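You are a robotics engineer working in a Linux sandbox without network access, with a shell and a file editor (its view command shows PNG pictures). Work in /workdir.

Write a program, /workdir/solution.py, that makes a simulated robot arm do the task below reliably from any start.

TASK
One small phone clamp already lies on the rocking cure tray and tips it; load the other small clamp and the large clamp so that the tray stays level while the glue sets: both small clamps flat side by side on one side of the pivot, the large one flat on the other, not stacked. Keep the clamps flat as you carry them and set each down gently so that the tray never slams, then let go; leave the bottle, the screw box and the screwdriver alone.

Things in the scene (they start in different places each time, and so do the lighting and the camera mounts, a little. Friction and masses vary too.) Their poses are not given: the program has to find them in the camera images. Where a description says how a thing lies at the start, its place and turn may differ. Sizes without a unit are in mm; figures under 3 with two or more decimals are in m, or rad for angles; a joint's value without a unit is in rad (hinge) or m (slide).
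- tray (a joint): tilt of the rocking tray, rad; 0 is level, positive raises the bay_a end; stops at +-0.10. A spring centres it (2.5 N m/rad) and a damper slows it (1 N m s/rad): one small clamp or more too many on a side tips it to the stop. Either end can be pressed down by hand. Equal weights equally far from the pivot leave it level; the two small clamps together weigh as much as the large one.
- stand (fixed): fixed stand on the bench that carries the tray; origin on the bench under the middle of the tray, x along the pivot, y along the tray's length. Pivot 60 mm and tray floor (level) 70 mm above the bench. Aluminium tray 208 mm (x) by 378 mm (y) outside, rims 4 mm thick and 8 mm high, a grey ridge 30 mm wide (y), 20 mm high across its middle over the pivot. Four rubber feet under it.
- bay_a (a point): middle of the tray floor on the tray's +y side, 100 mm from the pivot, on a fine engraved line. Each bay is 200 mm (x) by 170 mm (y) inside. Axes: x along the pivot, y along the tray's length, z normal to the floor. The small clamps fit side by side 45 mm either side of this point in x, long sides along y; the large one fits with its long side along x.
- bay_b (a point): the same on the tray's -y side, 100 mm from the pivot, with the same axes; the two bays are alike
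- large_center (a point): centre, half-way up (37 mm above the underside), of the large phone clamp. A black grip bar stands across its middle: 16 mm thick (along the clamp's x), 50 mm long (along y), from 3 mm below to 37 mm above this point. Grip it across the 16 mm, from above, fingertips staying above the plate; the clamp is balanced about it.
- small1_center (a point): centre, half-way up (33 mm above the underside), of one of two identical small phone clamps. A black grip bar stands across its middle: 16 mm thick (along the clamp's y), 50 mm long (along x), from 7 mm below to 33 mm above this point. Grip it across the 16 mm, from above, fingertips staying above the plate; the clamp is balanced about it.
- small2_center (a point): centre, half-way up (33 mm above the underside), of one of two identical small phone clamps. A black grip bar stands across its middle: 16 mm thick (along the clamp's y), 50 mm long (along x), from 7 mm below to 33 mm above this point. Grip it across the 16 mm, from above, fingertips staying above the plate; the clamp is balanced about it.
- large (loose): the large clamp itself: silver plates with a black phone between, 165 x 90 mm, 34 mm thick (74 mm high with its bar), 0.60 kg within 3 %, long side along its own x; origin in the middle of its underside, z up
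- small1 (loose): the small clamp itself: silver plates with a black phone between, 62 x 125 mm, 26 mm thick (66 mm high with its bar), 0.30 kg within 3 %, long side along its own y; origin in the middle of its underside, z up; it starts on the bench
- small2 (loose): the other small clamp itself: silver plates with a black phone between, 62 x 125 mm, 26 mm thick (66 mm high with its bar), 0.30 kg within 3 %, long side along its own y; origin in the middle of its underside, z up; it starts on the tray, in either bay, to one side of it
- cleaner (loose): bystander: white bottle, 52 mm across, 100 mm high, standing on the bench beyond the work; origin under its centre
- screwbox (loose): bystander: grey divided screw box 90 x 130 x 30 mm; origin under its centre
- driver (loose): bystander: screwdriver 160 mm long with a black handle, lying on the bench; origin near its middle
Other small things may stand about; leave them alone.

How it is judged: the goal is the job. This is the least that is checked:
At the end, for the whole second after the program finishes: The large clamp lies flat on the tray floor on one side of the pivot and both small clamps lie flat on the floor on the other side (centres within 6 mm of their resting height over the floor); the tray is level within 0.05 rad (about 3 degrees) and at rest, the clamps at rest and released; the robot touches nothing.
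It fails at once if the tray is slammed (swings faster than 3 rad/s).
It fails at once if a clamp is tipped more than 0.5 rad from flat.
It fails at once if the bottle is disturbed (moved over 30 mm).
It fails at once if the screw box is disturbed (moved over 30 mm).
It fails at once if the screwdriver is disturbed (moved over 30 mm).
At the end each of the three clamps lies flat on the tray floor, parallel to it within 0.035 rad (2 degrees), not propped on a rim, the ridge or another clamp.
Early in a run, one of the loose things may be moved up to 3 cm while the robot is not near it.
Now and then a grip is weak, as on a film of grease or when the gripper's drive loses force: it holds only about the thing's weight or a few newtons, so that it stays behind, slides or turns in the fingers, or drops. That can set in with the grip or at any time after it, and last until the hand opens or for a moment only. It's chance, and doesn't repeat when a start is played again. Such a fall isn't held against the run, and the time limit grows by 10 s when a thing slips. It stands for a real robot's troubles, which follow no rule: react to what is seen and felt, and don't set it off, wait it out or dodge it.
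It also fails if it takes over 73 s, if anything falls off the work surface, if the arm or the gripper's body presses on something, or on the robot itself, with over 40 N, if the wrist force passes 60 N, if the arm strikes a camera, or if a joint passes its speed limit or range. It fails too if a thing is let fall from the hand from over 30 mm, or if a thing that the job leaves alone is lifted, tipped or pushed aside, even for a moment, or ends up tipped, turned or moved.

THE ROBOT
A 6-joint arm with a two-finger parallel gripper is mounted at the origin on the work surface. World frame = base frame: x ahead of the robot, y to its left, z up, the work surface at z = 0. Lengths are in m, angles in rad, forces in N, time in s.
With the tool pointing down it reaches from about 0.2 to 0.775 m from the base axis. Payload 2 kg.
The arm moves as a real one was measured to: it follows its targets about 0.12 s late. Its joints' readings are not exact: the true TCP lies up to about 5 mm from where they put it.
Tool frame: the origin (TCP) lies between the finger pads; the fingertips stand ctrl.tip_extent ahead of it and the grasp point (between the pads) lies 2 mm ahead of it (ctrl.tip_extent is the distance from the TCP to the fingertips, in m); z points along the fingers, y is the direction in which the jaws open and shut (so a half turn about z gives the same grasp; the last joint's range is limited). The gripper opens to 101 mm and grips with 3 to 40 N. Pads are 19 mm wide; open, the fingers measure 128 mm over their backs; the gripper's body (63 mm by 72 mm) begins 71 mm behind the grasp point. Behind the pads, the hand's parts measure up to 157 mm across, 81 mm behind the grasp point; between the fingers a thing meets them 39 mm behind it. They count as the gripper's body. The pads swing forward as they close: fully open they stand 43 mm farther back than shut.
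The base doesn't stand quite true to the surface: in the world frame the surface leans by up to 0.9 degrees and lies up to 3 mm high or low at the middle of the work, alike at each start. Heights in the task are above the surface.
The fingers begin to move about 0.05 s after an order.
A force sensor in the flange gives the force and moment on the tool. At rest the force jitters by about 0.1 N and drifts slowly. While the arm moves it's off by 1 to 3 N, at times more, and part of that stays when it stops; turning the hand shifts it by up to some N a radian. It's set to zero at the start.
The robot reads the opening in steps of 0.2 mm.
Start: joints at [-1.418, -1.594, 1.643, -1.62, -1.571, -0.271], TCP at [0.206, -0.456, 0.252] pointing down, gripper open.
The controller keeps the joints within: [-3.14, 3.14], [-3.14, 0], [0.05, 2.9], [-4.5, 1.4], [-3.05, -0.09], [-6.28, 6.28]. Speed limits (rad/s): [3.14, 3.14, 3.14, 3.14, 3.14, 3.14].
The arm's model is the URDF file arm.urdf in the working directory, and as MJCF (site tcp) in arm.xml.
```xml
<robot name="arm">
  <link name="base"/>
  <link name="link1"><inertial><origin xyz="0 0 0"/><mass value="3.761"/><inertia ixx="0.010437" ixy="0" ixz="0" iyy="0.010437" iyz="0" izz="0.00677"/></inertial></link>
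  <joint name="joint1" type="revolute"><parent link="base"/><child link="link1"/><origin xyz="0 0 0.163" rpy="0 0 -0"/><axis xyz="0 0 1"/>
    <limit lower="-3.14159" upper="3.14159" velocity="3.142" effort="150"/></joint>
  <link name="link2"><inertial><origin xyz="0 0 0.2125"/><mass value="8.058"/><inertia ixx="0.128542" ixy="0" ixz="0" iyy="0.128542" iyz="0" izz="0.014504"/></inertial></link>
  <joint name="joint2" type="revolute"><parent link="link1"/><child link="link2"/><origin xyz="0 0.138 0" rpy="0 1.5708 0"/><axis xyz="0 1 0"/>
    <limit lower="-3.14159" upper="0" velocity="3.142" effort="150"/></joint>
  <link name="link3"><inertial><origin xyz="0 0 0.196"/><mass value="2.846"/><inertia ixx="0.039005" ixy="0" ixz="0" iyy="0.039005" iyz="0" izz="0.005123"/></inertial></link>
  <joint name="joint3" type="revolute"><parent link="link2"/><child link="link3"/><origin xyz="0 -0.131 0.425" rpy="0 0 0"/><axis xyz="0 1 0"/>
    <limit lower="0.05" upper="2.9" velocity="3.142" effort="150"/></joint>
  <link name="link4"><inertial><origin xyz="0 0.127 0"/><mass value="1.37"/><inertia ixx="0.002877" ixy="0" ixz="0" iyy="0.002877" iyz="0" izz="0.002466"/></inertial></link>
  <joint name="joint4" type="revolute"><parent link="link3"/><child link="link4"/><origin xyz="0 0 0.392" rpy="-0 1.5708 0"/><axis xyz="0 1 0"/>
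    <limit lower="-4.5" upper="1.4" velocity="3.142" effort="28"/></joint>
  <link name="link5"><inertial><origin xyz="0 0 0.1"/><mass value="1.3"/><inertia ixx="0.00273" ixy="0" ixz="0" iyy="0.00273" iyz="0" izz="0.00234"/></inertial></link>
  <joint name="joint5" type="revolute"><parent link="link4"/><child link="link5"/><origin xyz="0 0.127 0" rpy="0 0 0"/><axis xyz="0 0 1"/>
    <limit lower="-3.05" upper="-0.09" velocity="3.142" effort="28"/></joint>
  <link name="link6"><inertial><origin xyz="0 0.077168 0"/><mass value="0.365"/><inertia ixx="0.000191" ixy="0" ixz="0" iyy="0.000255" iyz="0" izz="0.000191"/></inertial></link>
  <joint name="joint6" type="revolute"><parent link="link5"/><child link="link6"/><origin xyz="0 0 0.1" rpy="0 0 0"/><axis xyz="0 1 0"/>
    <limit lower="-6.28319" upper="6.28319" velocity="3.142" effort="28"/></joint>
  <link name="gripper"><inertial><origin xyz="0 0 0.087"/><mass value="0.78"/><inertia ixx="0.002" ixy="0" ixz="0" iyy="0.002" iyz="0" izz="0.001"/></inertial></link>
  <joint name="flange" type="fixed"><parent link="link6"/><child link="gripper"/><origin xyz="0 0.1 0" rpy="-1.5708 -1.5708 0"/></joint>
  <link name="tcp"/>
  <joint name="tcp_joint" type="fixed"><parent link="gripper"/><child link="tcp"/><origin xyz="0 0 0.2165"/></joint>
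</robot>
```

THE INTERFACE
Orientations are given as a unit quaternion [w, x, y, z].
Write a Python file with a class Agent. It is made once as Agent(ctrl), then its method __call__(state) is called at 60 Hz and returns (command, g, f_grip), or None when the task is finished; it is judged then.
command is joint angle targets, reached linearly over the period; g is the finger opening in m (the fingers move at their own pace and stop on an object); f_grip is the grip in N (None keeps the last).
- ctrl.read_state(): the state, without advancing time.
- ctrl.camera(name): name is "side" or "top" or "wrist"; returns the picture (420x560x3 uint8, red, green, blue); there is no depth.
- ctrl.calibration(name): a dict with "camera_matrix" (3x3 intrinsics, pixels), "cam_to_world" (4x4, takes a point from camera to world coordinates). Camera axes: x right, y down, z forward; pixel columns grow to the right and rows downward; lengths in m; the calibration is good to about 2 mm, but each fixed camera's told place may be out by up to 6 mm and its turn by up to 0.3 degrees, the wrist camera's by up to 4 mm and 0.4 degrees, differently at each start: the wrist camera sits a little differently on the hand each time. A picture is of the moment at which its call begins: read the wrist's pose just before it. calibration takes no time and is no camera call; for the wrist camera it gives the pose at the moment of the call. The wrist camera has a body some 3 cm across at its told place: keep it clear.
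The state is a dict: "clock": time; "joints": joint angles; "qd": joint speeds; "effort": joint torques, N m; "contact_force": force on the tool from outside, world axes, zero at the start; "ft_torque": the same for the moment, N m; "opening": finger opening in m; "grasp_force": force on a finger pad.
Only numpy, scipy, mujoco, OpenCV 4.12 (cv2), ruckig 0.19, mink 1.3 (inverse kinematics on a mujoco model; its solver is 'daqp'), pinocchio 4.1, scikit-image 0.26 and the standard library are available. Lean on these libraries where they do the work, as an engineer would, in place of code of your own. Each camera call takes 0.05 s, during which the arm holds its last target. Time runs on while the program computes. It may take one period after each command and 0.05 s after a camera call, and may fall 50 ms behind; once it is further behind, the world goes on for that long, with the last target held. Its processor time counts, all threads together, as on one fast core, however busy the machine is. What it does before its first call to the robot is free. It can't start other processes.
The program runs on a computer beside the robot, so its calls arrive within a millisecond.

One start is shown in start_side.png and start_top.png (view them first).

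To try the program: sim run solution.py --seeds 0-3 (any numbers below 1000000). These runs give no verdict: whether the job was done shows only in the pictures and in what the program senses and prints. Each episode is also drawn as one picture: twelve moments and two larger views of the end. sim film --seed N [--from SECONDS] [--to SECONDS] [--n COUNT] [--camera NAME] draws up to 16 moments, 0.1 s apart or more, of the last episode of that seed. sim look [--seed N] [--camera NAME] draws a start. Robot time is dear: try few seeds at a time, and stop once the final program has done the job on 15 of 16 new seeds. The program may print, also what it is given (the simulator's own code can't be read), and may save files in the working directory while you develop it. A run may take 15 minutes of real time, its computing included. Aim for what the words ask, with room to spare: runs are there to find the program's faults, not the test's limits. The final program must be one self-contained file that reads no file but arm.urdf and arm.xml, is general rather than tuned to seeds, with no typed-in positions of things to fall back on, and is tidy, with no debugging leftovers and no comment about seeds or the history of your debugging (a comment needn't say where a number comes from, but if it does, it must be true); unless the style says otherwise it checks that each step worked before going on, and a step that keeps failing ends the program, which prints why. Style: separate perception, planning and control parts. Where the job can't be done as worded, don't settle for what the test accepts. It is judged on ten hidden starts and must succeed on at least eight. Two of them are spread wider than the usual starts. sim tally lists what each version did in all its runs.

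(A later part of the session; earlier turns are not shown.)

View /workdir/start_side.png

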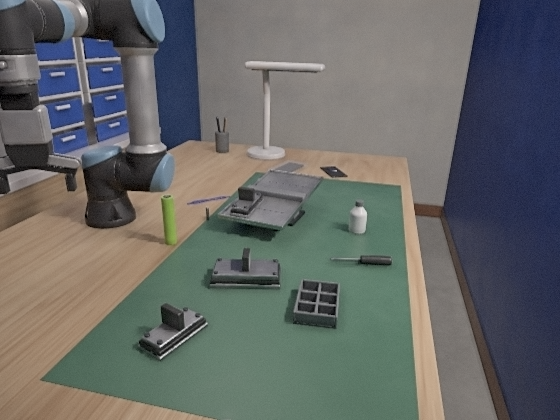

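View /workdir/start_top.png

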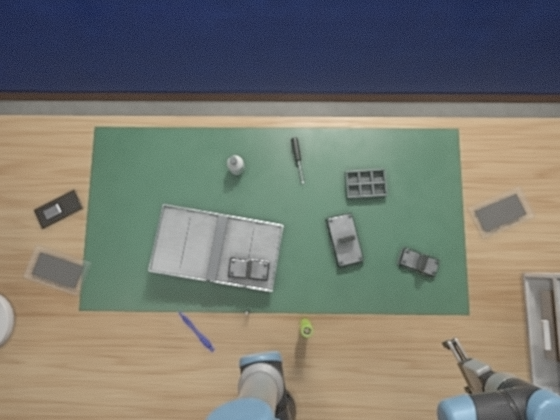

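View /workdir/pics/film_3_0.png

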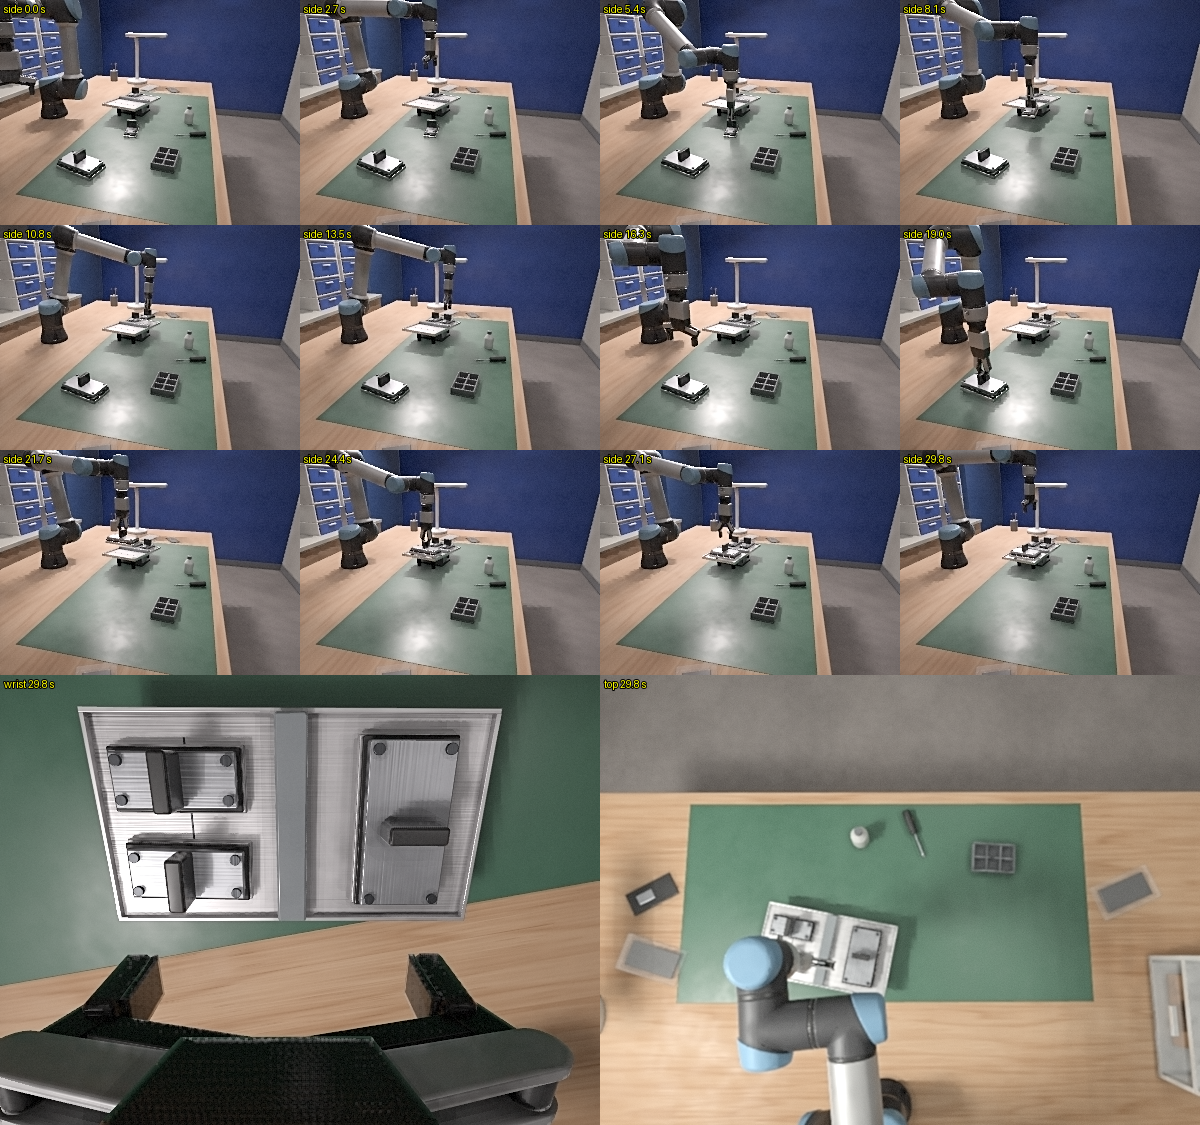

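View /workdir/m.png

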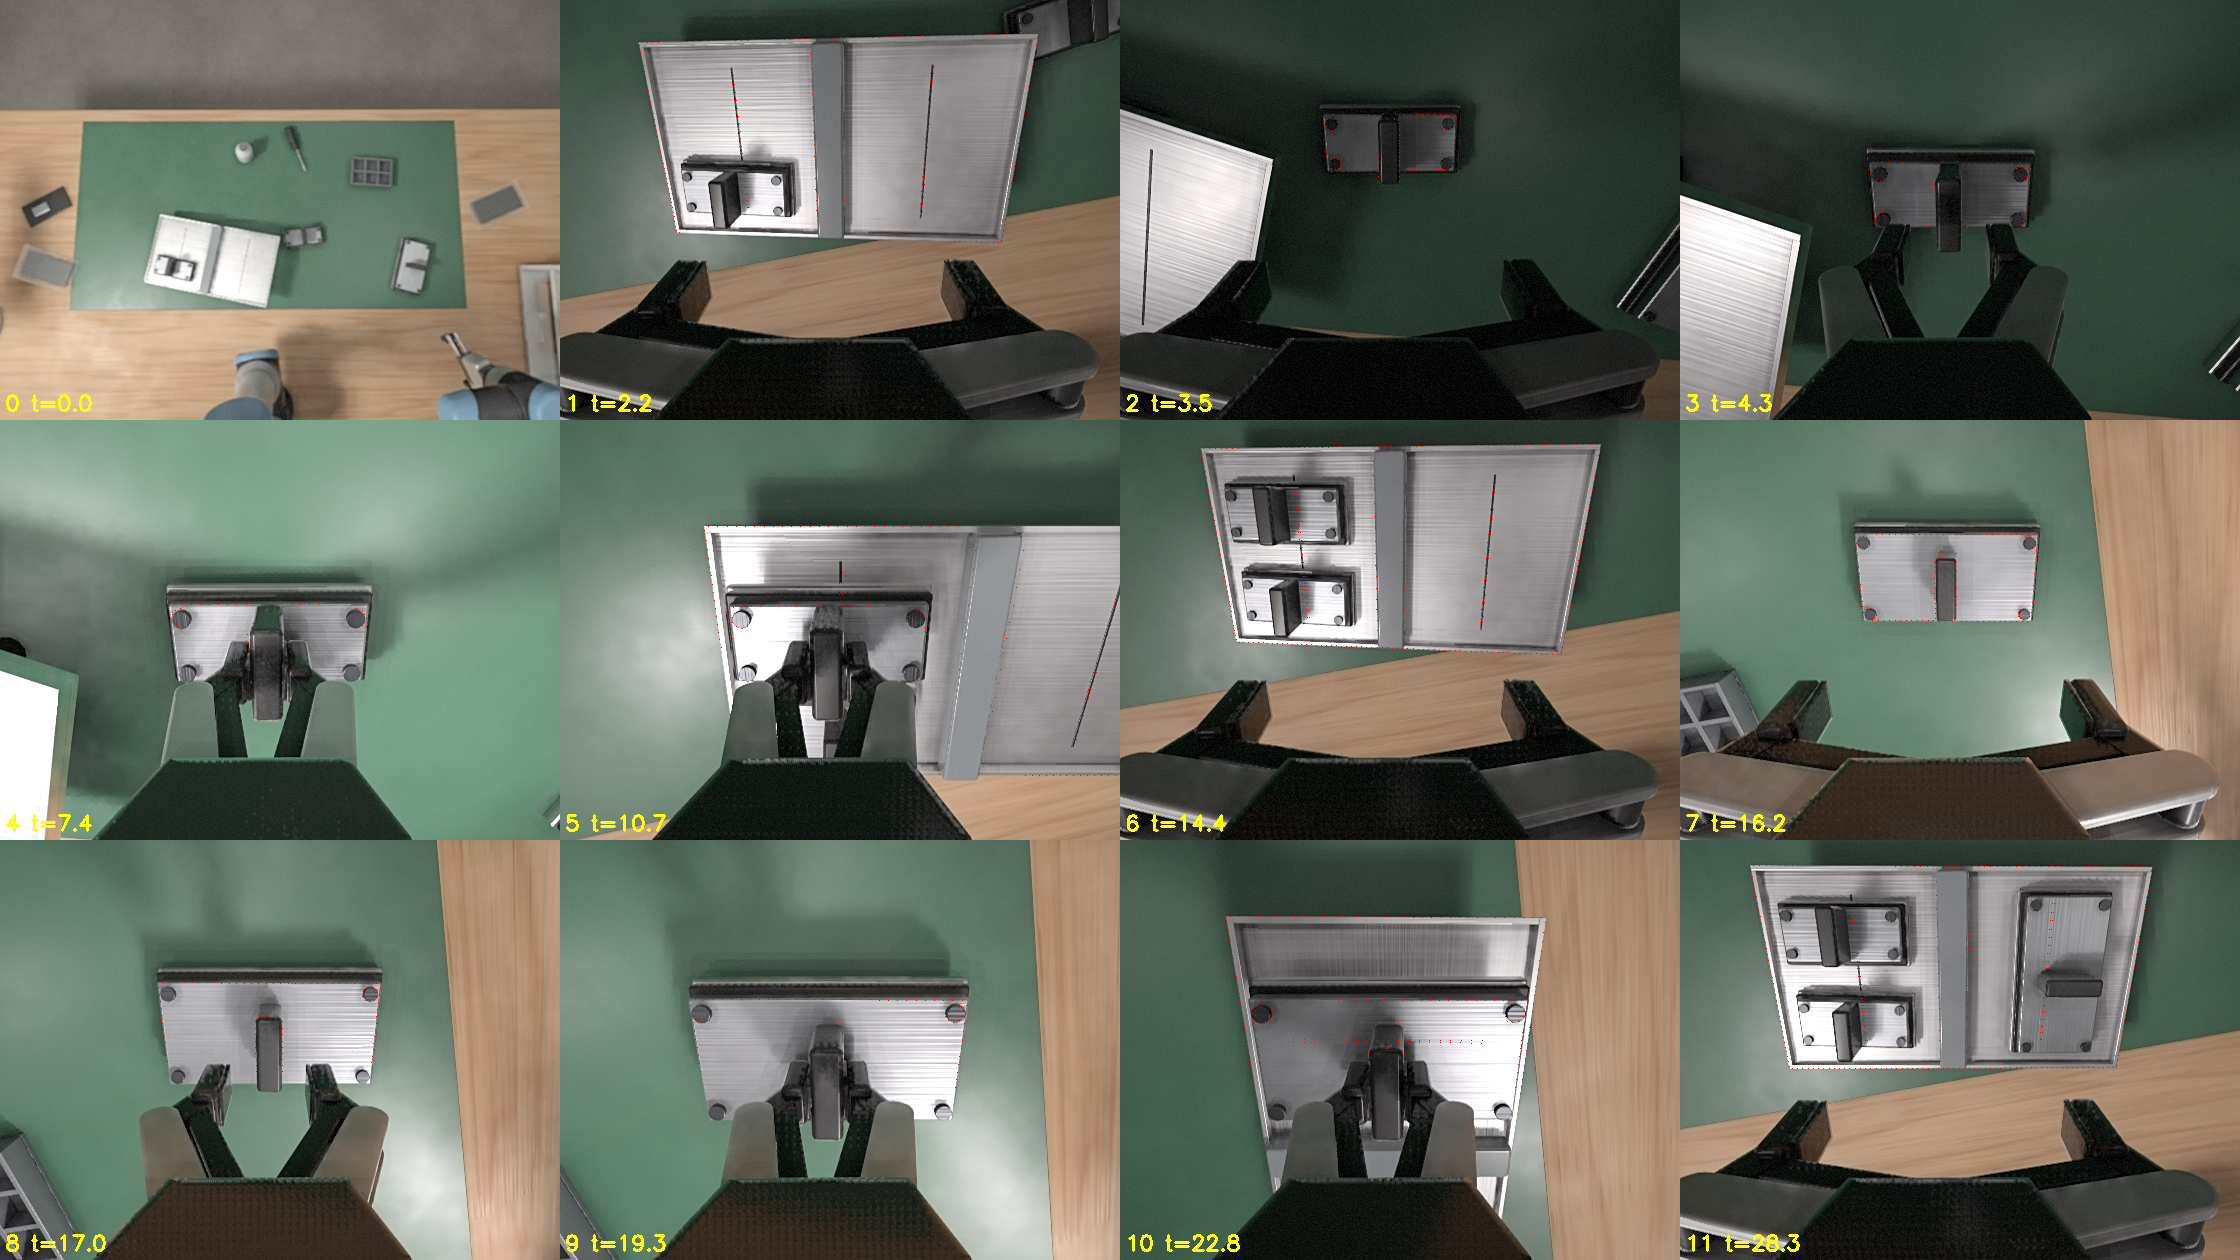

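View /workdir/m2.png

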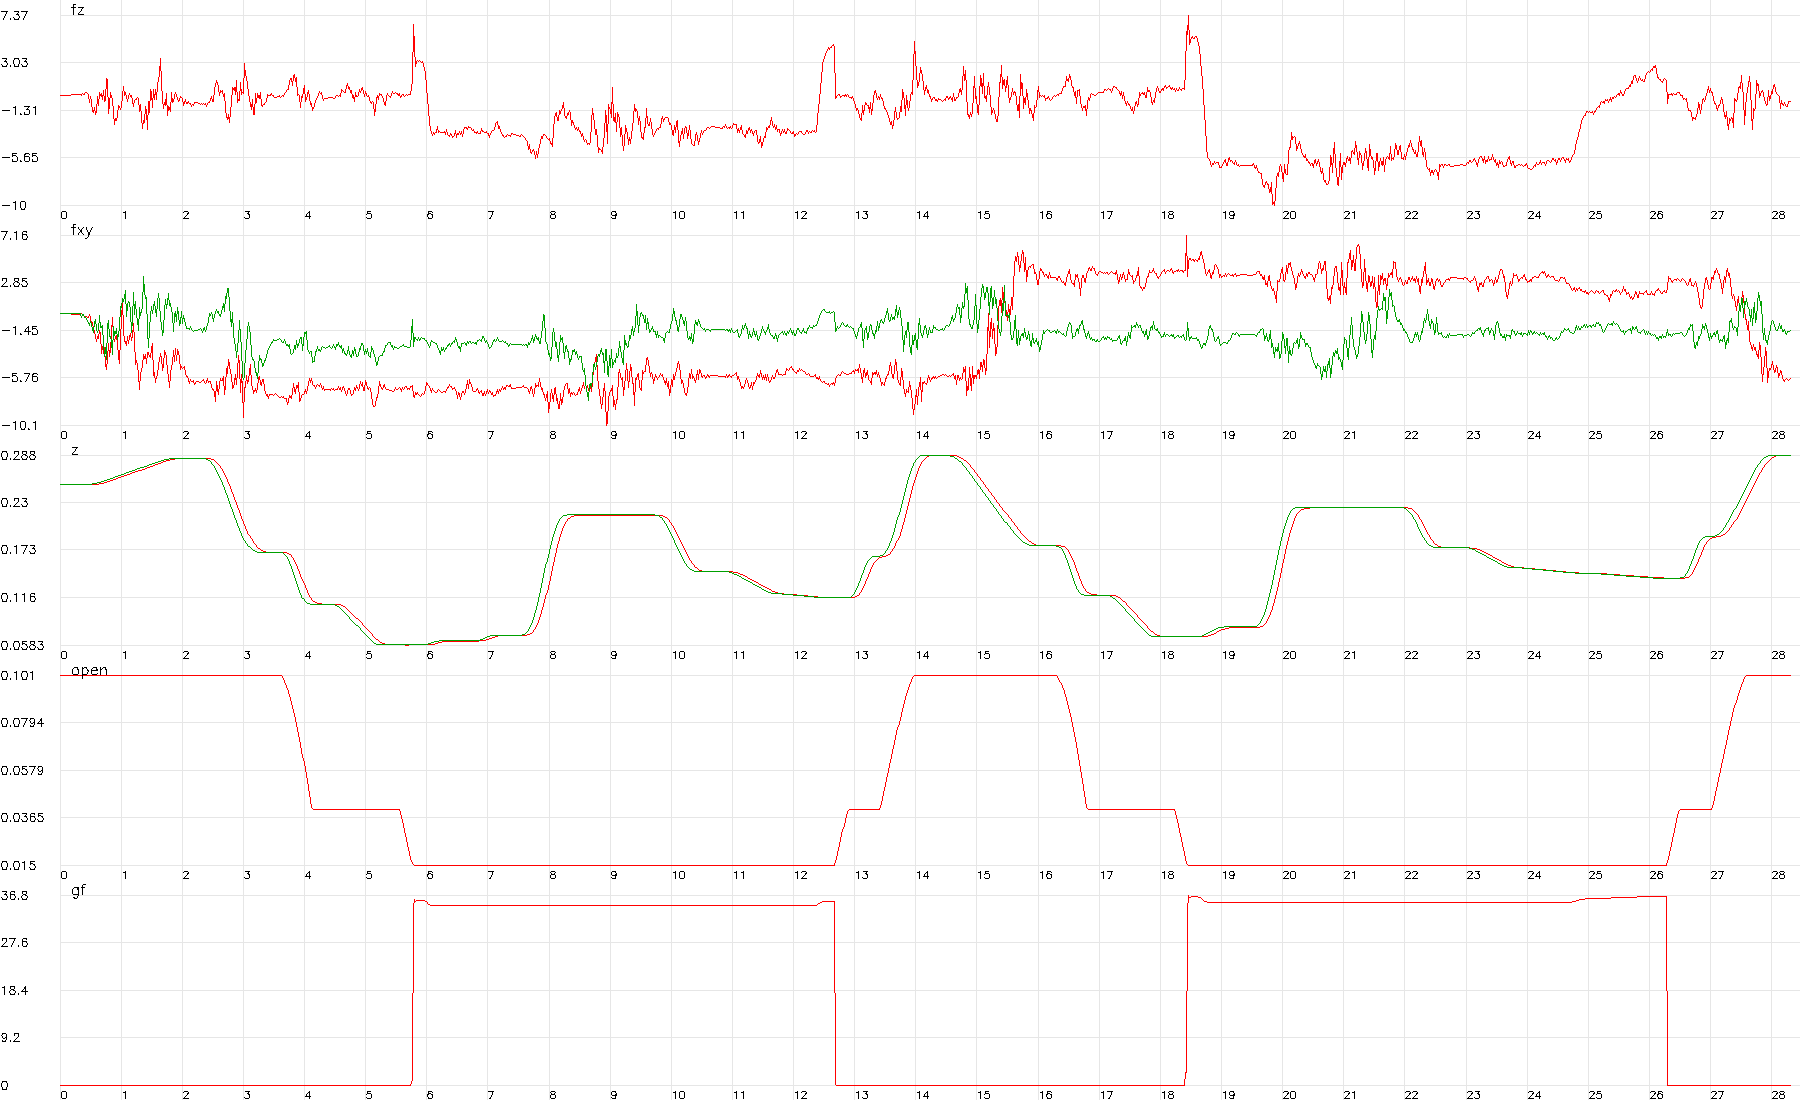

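```bash
cd /workdir; sim run devsol.py --seeds 2,5,8,28,32 2>&1 || true
```

```text
seed 2: ran (30.05 s, 0.63 s of it while the program computed)
  peaks (forces smoothed over 0.04 s; joint_speed as a share of its limit): {'wrist_N': 8.02, 'joint_speed': 0.62}
  printed:
    id 0.4357
           fit_tray 0.84 0.93 [511.9  181.    72.4   -0.02  -0.09  -0.17]
           find_on_tray small[ 52.9   -92.1     1.8     0.     -0.      0.084]
      2.3 s  tilt 0.100 predicted 0.100
      2.3 s  moving a small clamp from the bench
           find_clamp 0.89 0.88 [ 508.    -104.7      4.8      0.      -0.       0.311]
           find_clamp 0.79 0.64 [ 507.6   -103.9      3.7      0.      -0.001    0.303]
           fit_in_hand 0.63 0.39 [-0.3   -1.5    1.3    0.01   0.    -0.008]
           fit_in_hand 0.72 0.39 [-0.7   -1.5    1.1    0.014 -0.001 -0.009]
           hover tray 0.72 0.27 [ 1.7   -0.3    0.3    0.    -0.002 -0.   ]
           landed True at 1.0 mm, dF 7.2
           target [-41.6 -94.    0.    0.    0.    0. ] release dF 7.2
           fit_tray 0.80 1.00 [511.7   181.     72.3    -0.021  -0.091  -0.17 ]
           find_on_tray small[ 52.9   -92.1     2.      0.     -0.      0.084] small[-41.1   -93.9    -1.5    -0.      0.      0.008]
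     13.3 s  tilt 0.101 predicted 0.100
     13.3 s  moving a large clamp from the bench
           find_clamp 0.75 0.95 [ 565.1   -414.1      7.2     -0.001    0.001    1.609]
           find_clamp 0.76 0.61 [ 564.5   -413.3      6.2     -0.003    0.       1.612]
           fit_in_hand 0.79 0.46 [-1.2   -1.5   -0.6    0.009 -0.     0.003]
           fit_in_hand 0.82 0.44 [-1.2   -1.6   -0.7    0.007  0.     0.001]
           hover tray 1.00 0.18 [ 4.    -1.4    0.5   -0.    -0.001  0.001]
           landed True at -1.7 mm, dF 3.6
           target [ 0.    93.     0.     0.     0.     1.571] release dF 4.9
           fit_tray 0.70 1.00 [512.1   182.2    72.4    -0.003   0.013  -0.17 ]
           find_on_tray large[-0.1   93.1   -2.4   -0.    -0.    -1.568] small[ 52.7   -93.      1.      0.     -0.001   0.085] small[-40.6   -93.7    -0.4    -0.     -0.001   0.006]
     28.6 s  tilt -0.005 predicted 0.001
     28.6 s  done: all three clamps lie in their places, tilt -0.005 rad
seed 5: ran (37.94 s, 1.02 s of it while the program computed)
  peaks (forces smoothed over 0.04 s; joint_speed as a share of its limit): {'wrist_N': 7.92, 'joint_speed': 0.63}
  printed:
    id 0.4342
           fit_tray 0.86 1.00 [630.5   113.9    71.4    -0.013  -0.095  -0.094]
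           find_on_tray small[ -43.9   -111.2     -2.4     -0.       0.       0.075]
      2.4 s  tilt 0.100 predicted 0.100
      2.4 s  moving a small clamp from the bench
           find_clamp 0.90 0.89 [ 503.1   -152.4      2.6     -0.      -0.      -0.039]
           find_clamp 0.84 0.64 [ 502.9   -152.       2.1     -0.      -0.      -0.035]
           fit_in_hand 0.64 0.41 [ 0.3   -1.5   -0.5   -0.002 -0.     0.006]
      7.4 s  step failed: the clamp slipped out of the fingers
           fit_tray 0.88 1.00 [630.4   113.9    71.4    -0.013  -0.096  -0.094]
           find_on_tray small[ -44.    -111.1     -2.5     -0.       0.       0.073]
      9.9 s  tilt 0.101 predicted 0.100
      9.9 s  moving a small clamp from the bench
           find_clamp 0.89 0.89 [ 505.2   -147.1      2.9      0.      -0.      -0.034]
           find_clamp 0.76 0.64 [ 504.9   -146.8      1.6     -0.      -0.001   -0.037]
           fit_in_hand 0.75 0.41 [-0.4   -1.4    0.4    0.009  0.001  0.001]
           fit_in_hand 0.65 0.40 [-0.6   -1.4   -0.3    0.004  0.001 -0.   ]
           hover tray 0.86 0.31 [ 1.5    0.3    0.9   -0.    -0.001  0.   ]
           landed True at -1.3 mm, dF 6.6
           target [  45.8 -106.     0.     0.     0.     0. ] release dF 6.6
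           fit_tray 0.82 1.00 [630.4   113.9    71.3    -0.013  -0.096  -0.094]
           find_on_tray small[  46.6   -105.8     -0.9      0.       0.       0.001] small[ -43.8   -110.9     -1.8     -0.       0.001    0.072]
     21.5 s  tilt 0.101 predicted 0.100
     21.5 s  moving a large clamp from the bench
           find_clamp 0.88 0.95 [ 596.    -395.6      4.9     -0.001    0.001    1.291]
           find_clamp 0.76 0.58 [ 595.9   -395.2      3.7     -0.003    0.001    1.294]
           fit_in_hand 0.82 0.46 [-0.4   -1.7   -0.3    0.002 -0.     0.   ]
           fit_in_hand 0.78 0.45 [-0.5   -1.7   -0.5    0.003 -0.001 -0.   ]
           hover tray 1.00 0.16 [-2.5    4.3    0.2    0.    -0.    -0.002]
           landed True at -2.2 mm, dF 4.4
           target [  0.    108.4     0.      0.      0.      1.571] release dF 5.1
           fit_tray 0.76 1.00 [630.5   114.7    71.5    -0.001  -0.001  -0.093]
           find_on_tray large[ -0.9   110.1    -3.5    -0.      0.     -1.578] small[  46.5 -105.3    0.5    0.    -0.     0. ] small[ -43.6   -110.2     -1.1     -0.       0.       0.072]
     36.5 s  tilt 0.004 predicted -0.006
     36.5 s  done: all three clamps lie in their places, tilt +0.004 rad
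seed 8: stopped at 26.85 s: the program stopped with an error, or used up its computing time (26.85 s, 0.8 s of it while the program computed)
  peaks (forces smoothed over 0.04 s; joint_speed as a share of its limit): {'wrist_N': 8.11, 'joint_speed': 0.56}
  printed:
    Traceback (most recent call last):
      File "/workdir/devsol.py", line 959, in __call__
        s.log.append(dict(st,cmd=s.arm.joints.copy()));r=super().__call__(st)
                                                         ~~~~~~~~~~~~~~~~^^^^
      File "/workdir/devsol.py", line 712, in __call__
        next(self.steps)
        ~~~~^^^^^^^^^^^^
      File "/workdir/devsol.py", line 733, in run
        yield from self.transfer(job)
      File "/workdir/devsol.py", line 825, in transfer
        yield from self.arm.move(self.arm.aim() @ flat(0, 0, -0.05))
      File "/workdir/devsol.py", line 637, in move
        ruckig.Ruckig(1).calculate(request, timing)
        ~~~~~~~~~~~~~~~~~~~~~~~~~~^^^^^^^^^^^^^^^^^
    ruckig.RuckigError: 
    [ruckig] error in step 1, dof: 0 input: 
    inp.current_position = [0]
    inp.current_velocity = [0]
    inp.current_acceleration = [0]
    inp.target_position = [1]
    inp.target_velocity = [0]
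    inp.target_acceleration = [0]
    inp.max_velocity = [11]
    inp.max_acceleration = [32.00000000000001]
    inp.max_jerk = [256.0000000000001]
    inp.max_position = [inf]
    inp.min_position = [-inf]
    
    id 0.4562
           fit_tray 0.82 1.00 [417.8   254.8    72.8    -0.014   0.103   0.108]
           find_on_tray small[-48.9    93.7     0.5    -0.     -0.     -0.063]
      2.5 s  tilt -0.100 predicted -0.100
      2.5 s  moving a small clamp from the bench
           find_clamp 0.86 0.89 [ 439.8   -231.3      6.3      0.      -0.      -0.201]
           find_clamp 0.81 0.64 [ 440.    -230.9      6.      -0.      -0.      -0.214]
           fit_in_hand 0.75 0.41 [-0.7    0.6   -0.6    0.006 -0.    -0.008]
           fit_in_hand 0.74 0.41 [-0.5    0.7   -0.3    0.006  0.     0.001]
           hover tray 0.90 0.43 [-0.8    0.5    0.6    0.     0.001 -0.   ]
           landed True at -0.1 mm, dF 6.4
           target [43. 94.  0.  0.  0.  0.] release dF 6.4
           fit_tray 0.82 1.00 [417.6   254.7    72.6    -0.016   0.103   0.108]
           find_on_tray small[42.7   93.4    0.2    0.     0.     0.001] small[-49.1    93.9     0.5    -0.     -0.     -0.062]
     14.8 s  tilt -0.101 predicted -0.100
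     14.8 s  moving a large clamp from the bench
           find_clamp 0.92 0.95 [ 441.5   -385.1      7.3      0.      -0.      -1.709]
           find_clamp 0.88 0.58 [ 442.    -385.3      6.5     -0.001    0.      -1.706]
           fit_in_hand 0.80 0.46 [-0.1    1.1    0.     0.003  0.001 -0.001]
           fit_in_hand 0.76 0.46 [ 0.4    1.    -1.1   -0.005  0.001  0.005]
           hover tray 1.00 0.18 [ 2.4    0.4   -0.4   -0.    -0.     0.002]
           landed True at -1.6 mm, dF 6.5
           target [  0.    -93.6     0.      0.      0.     -1.571] release dF 7.9
seed 28: ran (32.12 s, 1.07 s of it while the program computed)
  peaks (forces smoothed over 0.04 s; joint_speed as a share of its limit): {'wrist_N': 8.17, 'joint_speed': 0.63}
  printed:
    id 0.4559
           fit_tray 0.93 1.00 [568.2   306.5    71.     -0.023  -0.094  -0.191]
           find_on_tray small[ 43.9   -98.1     1.4     0.018   0.025   0.045]
      2.6 s  tilt 0.100 predicted 0.100
      2.6 s  moving a small clamp from the bench
           find_clamp 0.82 0.89 [ 462.9   -260.2      4.2     -0.      -0.      -0.397]
           find_clamp 0.74 0.64 [ 463.3   -260.4      4.7     -0.      -0.      -0.399]
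           fit_in_hand 0.62 0.41 [ 0.5    1.    -4.1    0.001 -0.     0.005]
           fit_in_hand 0.62 0.42 [ 0.2    1.1   -4.4   -0.001  0.     0.004]
           hover tray 0.83 0.25 [ 0.5   -0.4   -0.1    0.    -0.004 -0.003]
           landed True at 2.2 mm, dF 7.9
           target [-44.9 -98.1   0.    0.    0.    0. ] release dF 7.9
           fit_tray 0.91 0.99 [568.2   306.5    71.     -0.024  -0.094  -0.191]
           find_on_tray small[-44.6   -98.1    -0.7     0.      0.     -0.005] small[ 44.4   -97.6    -1.5     0.      0.      0.047]
     14.7 s  tilt 0.101 predicted 0.100
     14.7 s  moving a large clamp from the bench
           find_clamp 0.92 0.95 [ 636.4   -295.6      4.7     -0.       0.       2.379]
           find_clamp 0.90 0.58 [ 636.5   -296.4      3.3     -0.001    0.       2.38 ]
           fit_in_hand 0.72 0.47 [-0.5    1.4   -0.2    0.005  0.002 -0.002]
           fit_in_hand 0.78 0.45 [-1.3    1.1    0.1    0.014  0.004  0.005]
           hover tray 1.00 0.18 [-4.6    1.4    0.6    0.    -0.001 -0.001]
           landed True at -1.8 mm, dF 5.5
           target [ 0.    97.9    0.     0.     0.     1.571] release dF 6.2
           fit_tray 0.75 0.99 [568.4   307.5    71.1    -0.003   0.011  -0.191]
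           find_on_tray large[-0.1   99.5   -2.5   -0.     0.    -1.576] small[-44.5   -97.9    -0.4     0.     -0.     -0.003] small[ 44.2   -96.4     1.9     0.     -0.      0.048]
     30.7 s  tilt -0.007 predicted -0.006
     30.7 s  done: all three clamps lie in their places, tilt -0.007 rad
seed 32: stopped at 25.65 s: the program stopped with an error, or used up its computing time (25.65 s, 0.43 s of it while the program computed)
  peaks (forces smoothed over 0.04 s; joint_speed as a share of its limit): {'wrist_N': 8.06, 'joint_speed': 0.56}
  printed:
    Traceback (most recent call last):
      File "/workdir/devsol.py", line 959, in __call__
        s.log.append(dict(st,cmd=s.arm.joints.copy()));r=super().__call__(st)
                                                         ~~~~~~~~~~~~~~~~^^^^
      File "/workdir/devsol.py", line 712, in __call__
        next(self.steps)
        ~~~~^^^^^^^^^^^^
      File "/workdir/devsol.py", line 733, in run
        yield from self.transfer(job)
      File "/workdir/devsol.py", line 825, in transfer
        yield from self.arm.move(self.arm.aim() @ flat(0, 0, -0.05))
      File "/workdir/devsol.py", line 637, in move
        ruckig.Ruckig(1).calculate(request, timing)
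        ~~~~~~~~~~~~~~~~~~~~~~~~~~^^^^^^^^^^^^^^^^^
    ruckig.RuckigError: 
    [ruckig] error in step 1, dof: 0 input: 
    inp.current_position = [0]
    inp.current_velocity = [0]
    inp.current_acceleration = [0]
    inp.target_position = [1]
    inp.target_velocity = [0]
    inp.target_acceleration = [0]
    inp.max_velocity = [11]
    inp.max_acceleration = [32.00000000000001]
    inp.max_jerk = [256.0000000000001]
    inp.max_position = [inf]
    inp.min_position = [-inf]
    
    id 0.4499
           fit_tray 0.92 1.00 [572.     95.2    75.      0.006   0.099  -0.082]
           find_on_tray small[ 41.8   100.7    -4.4     0.     -0.      0.092]
      2.2 s  tilt -0.100 predicted -0.100
      2.2 s  moving a small clamp from the bench
           find_clamp 0.92 0.84 [ 417.8   -163.3      6.4     -0.      -0.       0.305]
           find_clamp 0.83 0.64 [ 417.5   -162.8      4.8     -0.      -0.       0.302]
           fit_in_hand 0.72 0.41 [-0.    -0.2    1.7    0.009 -0.    -0.001]
           fit_in_hand 0.78 0.40 [-0.5   -0.2    1.5    0.013 -0.001 -0.002]
           hover tray 0.67 0.31 [-1.2   -0.9   -0.6    0.     0.001  0.   ]
           landed True at 0.7 mm, dF 7.2
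           target [-47.4 100.7   0.    0.    0.    0. ] release dF 7.2
           fit_tray 0.89 1.00 [572.     95.2    74.9     0.006   0.098  -0.082]
           find_on_tray small[ 41.8   100.9    -4.5     0.     -0.      0.092] small[-48.1   103.3    -4.4    -0.     -0.     -0.001]
     14.2 s  tilt -0.100 predicted -0.100
     14.2 s  moving a large clamp from the bench
           find_clamp 0.90 0.90 [ 489.8   -454.3      8.6     -0.002   -0.      -1.548]
           find_clamp 0.90 0.57 [ 490.4   -454.6      7.9     -0.004   -0.      -1.549]
           fit_in_hand 0.78 0.47 [-0.4    0.5   -0.2    0.008 -0.    -0.004]
           fit_in_hand 0.76 0.46 [-0.8    0.4   -0.8    0.011 -0.    -0.002]
           hover tray 1.00 0.17 [ 1.9   -1.3    0.7   -0.     0.001 -0.001]
           landed True at -1.5 mm, dF 6.2
           target [   0.    -102.1      0.       0.       0.      -1.571] release dF 8.4
seed 2 drawn, picture: /workdir/pics/film_8_2.png
seed 5 drawn, picture: /workdir/pics/film_8_5.png
seed 8 drawn, picture: /workdir/pics/film_8_8.png
seed 28 drawn, picture: /workdir/pics/film_8_28.png
seed 32 drawn, picture: /workdir/pics/film_8_32.png
5 run
```

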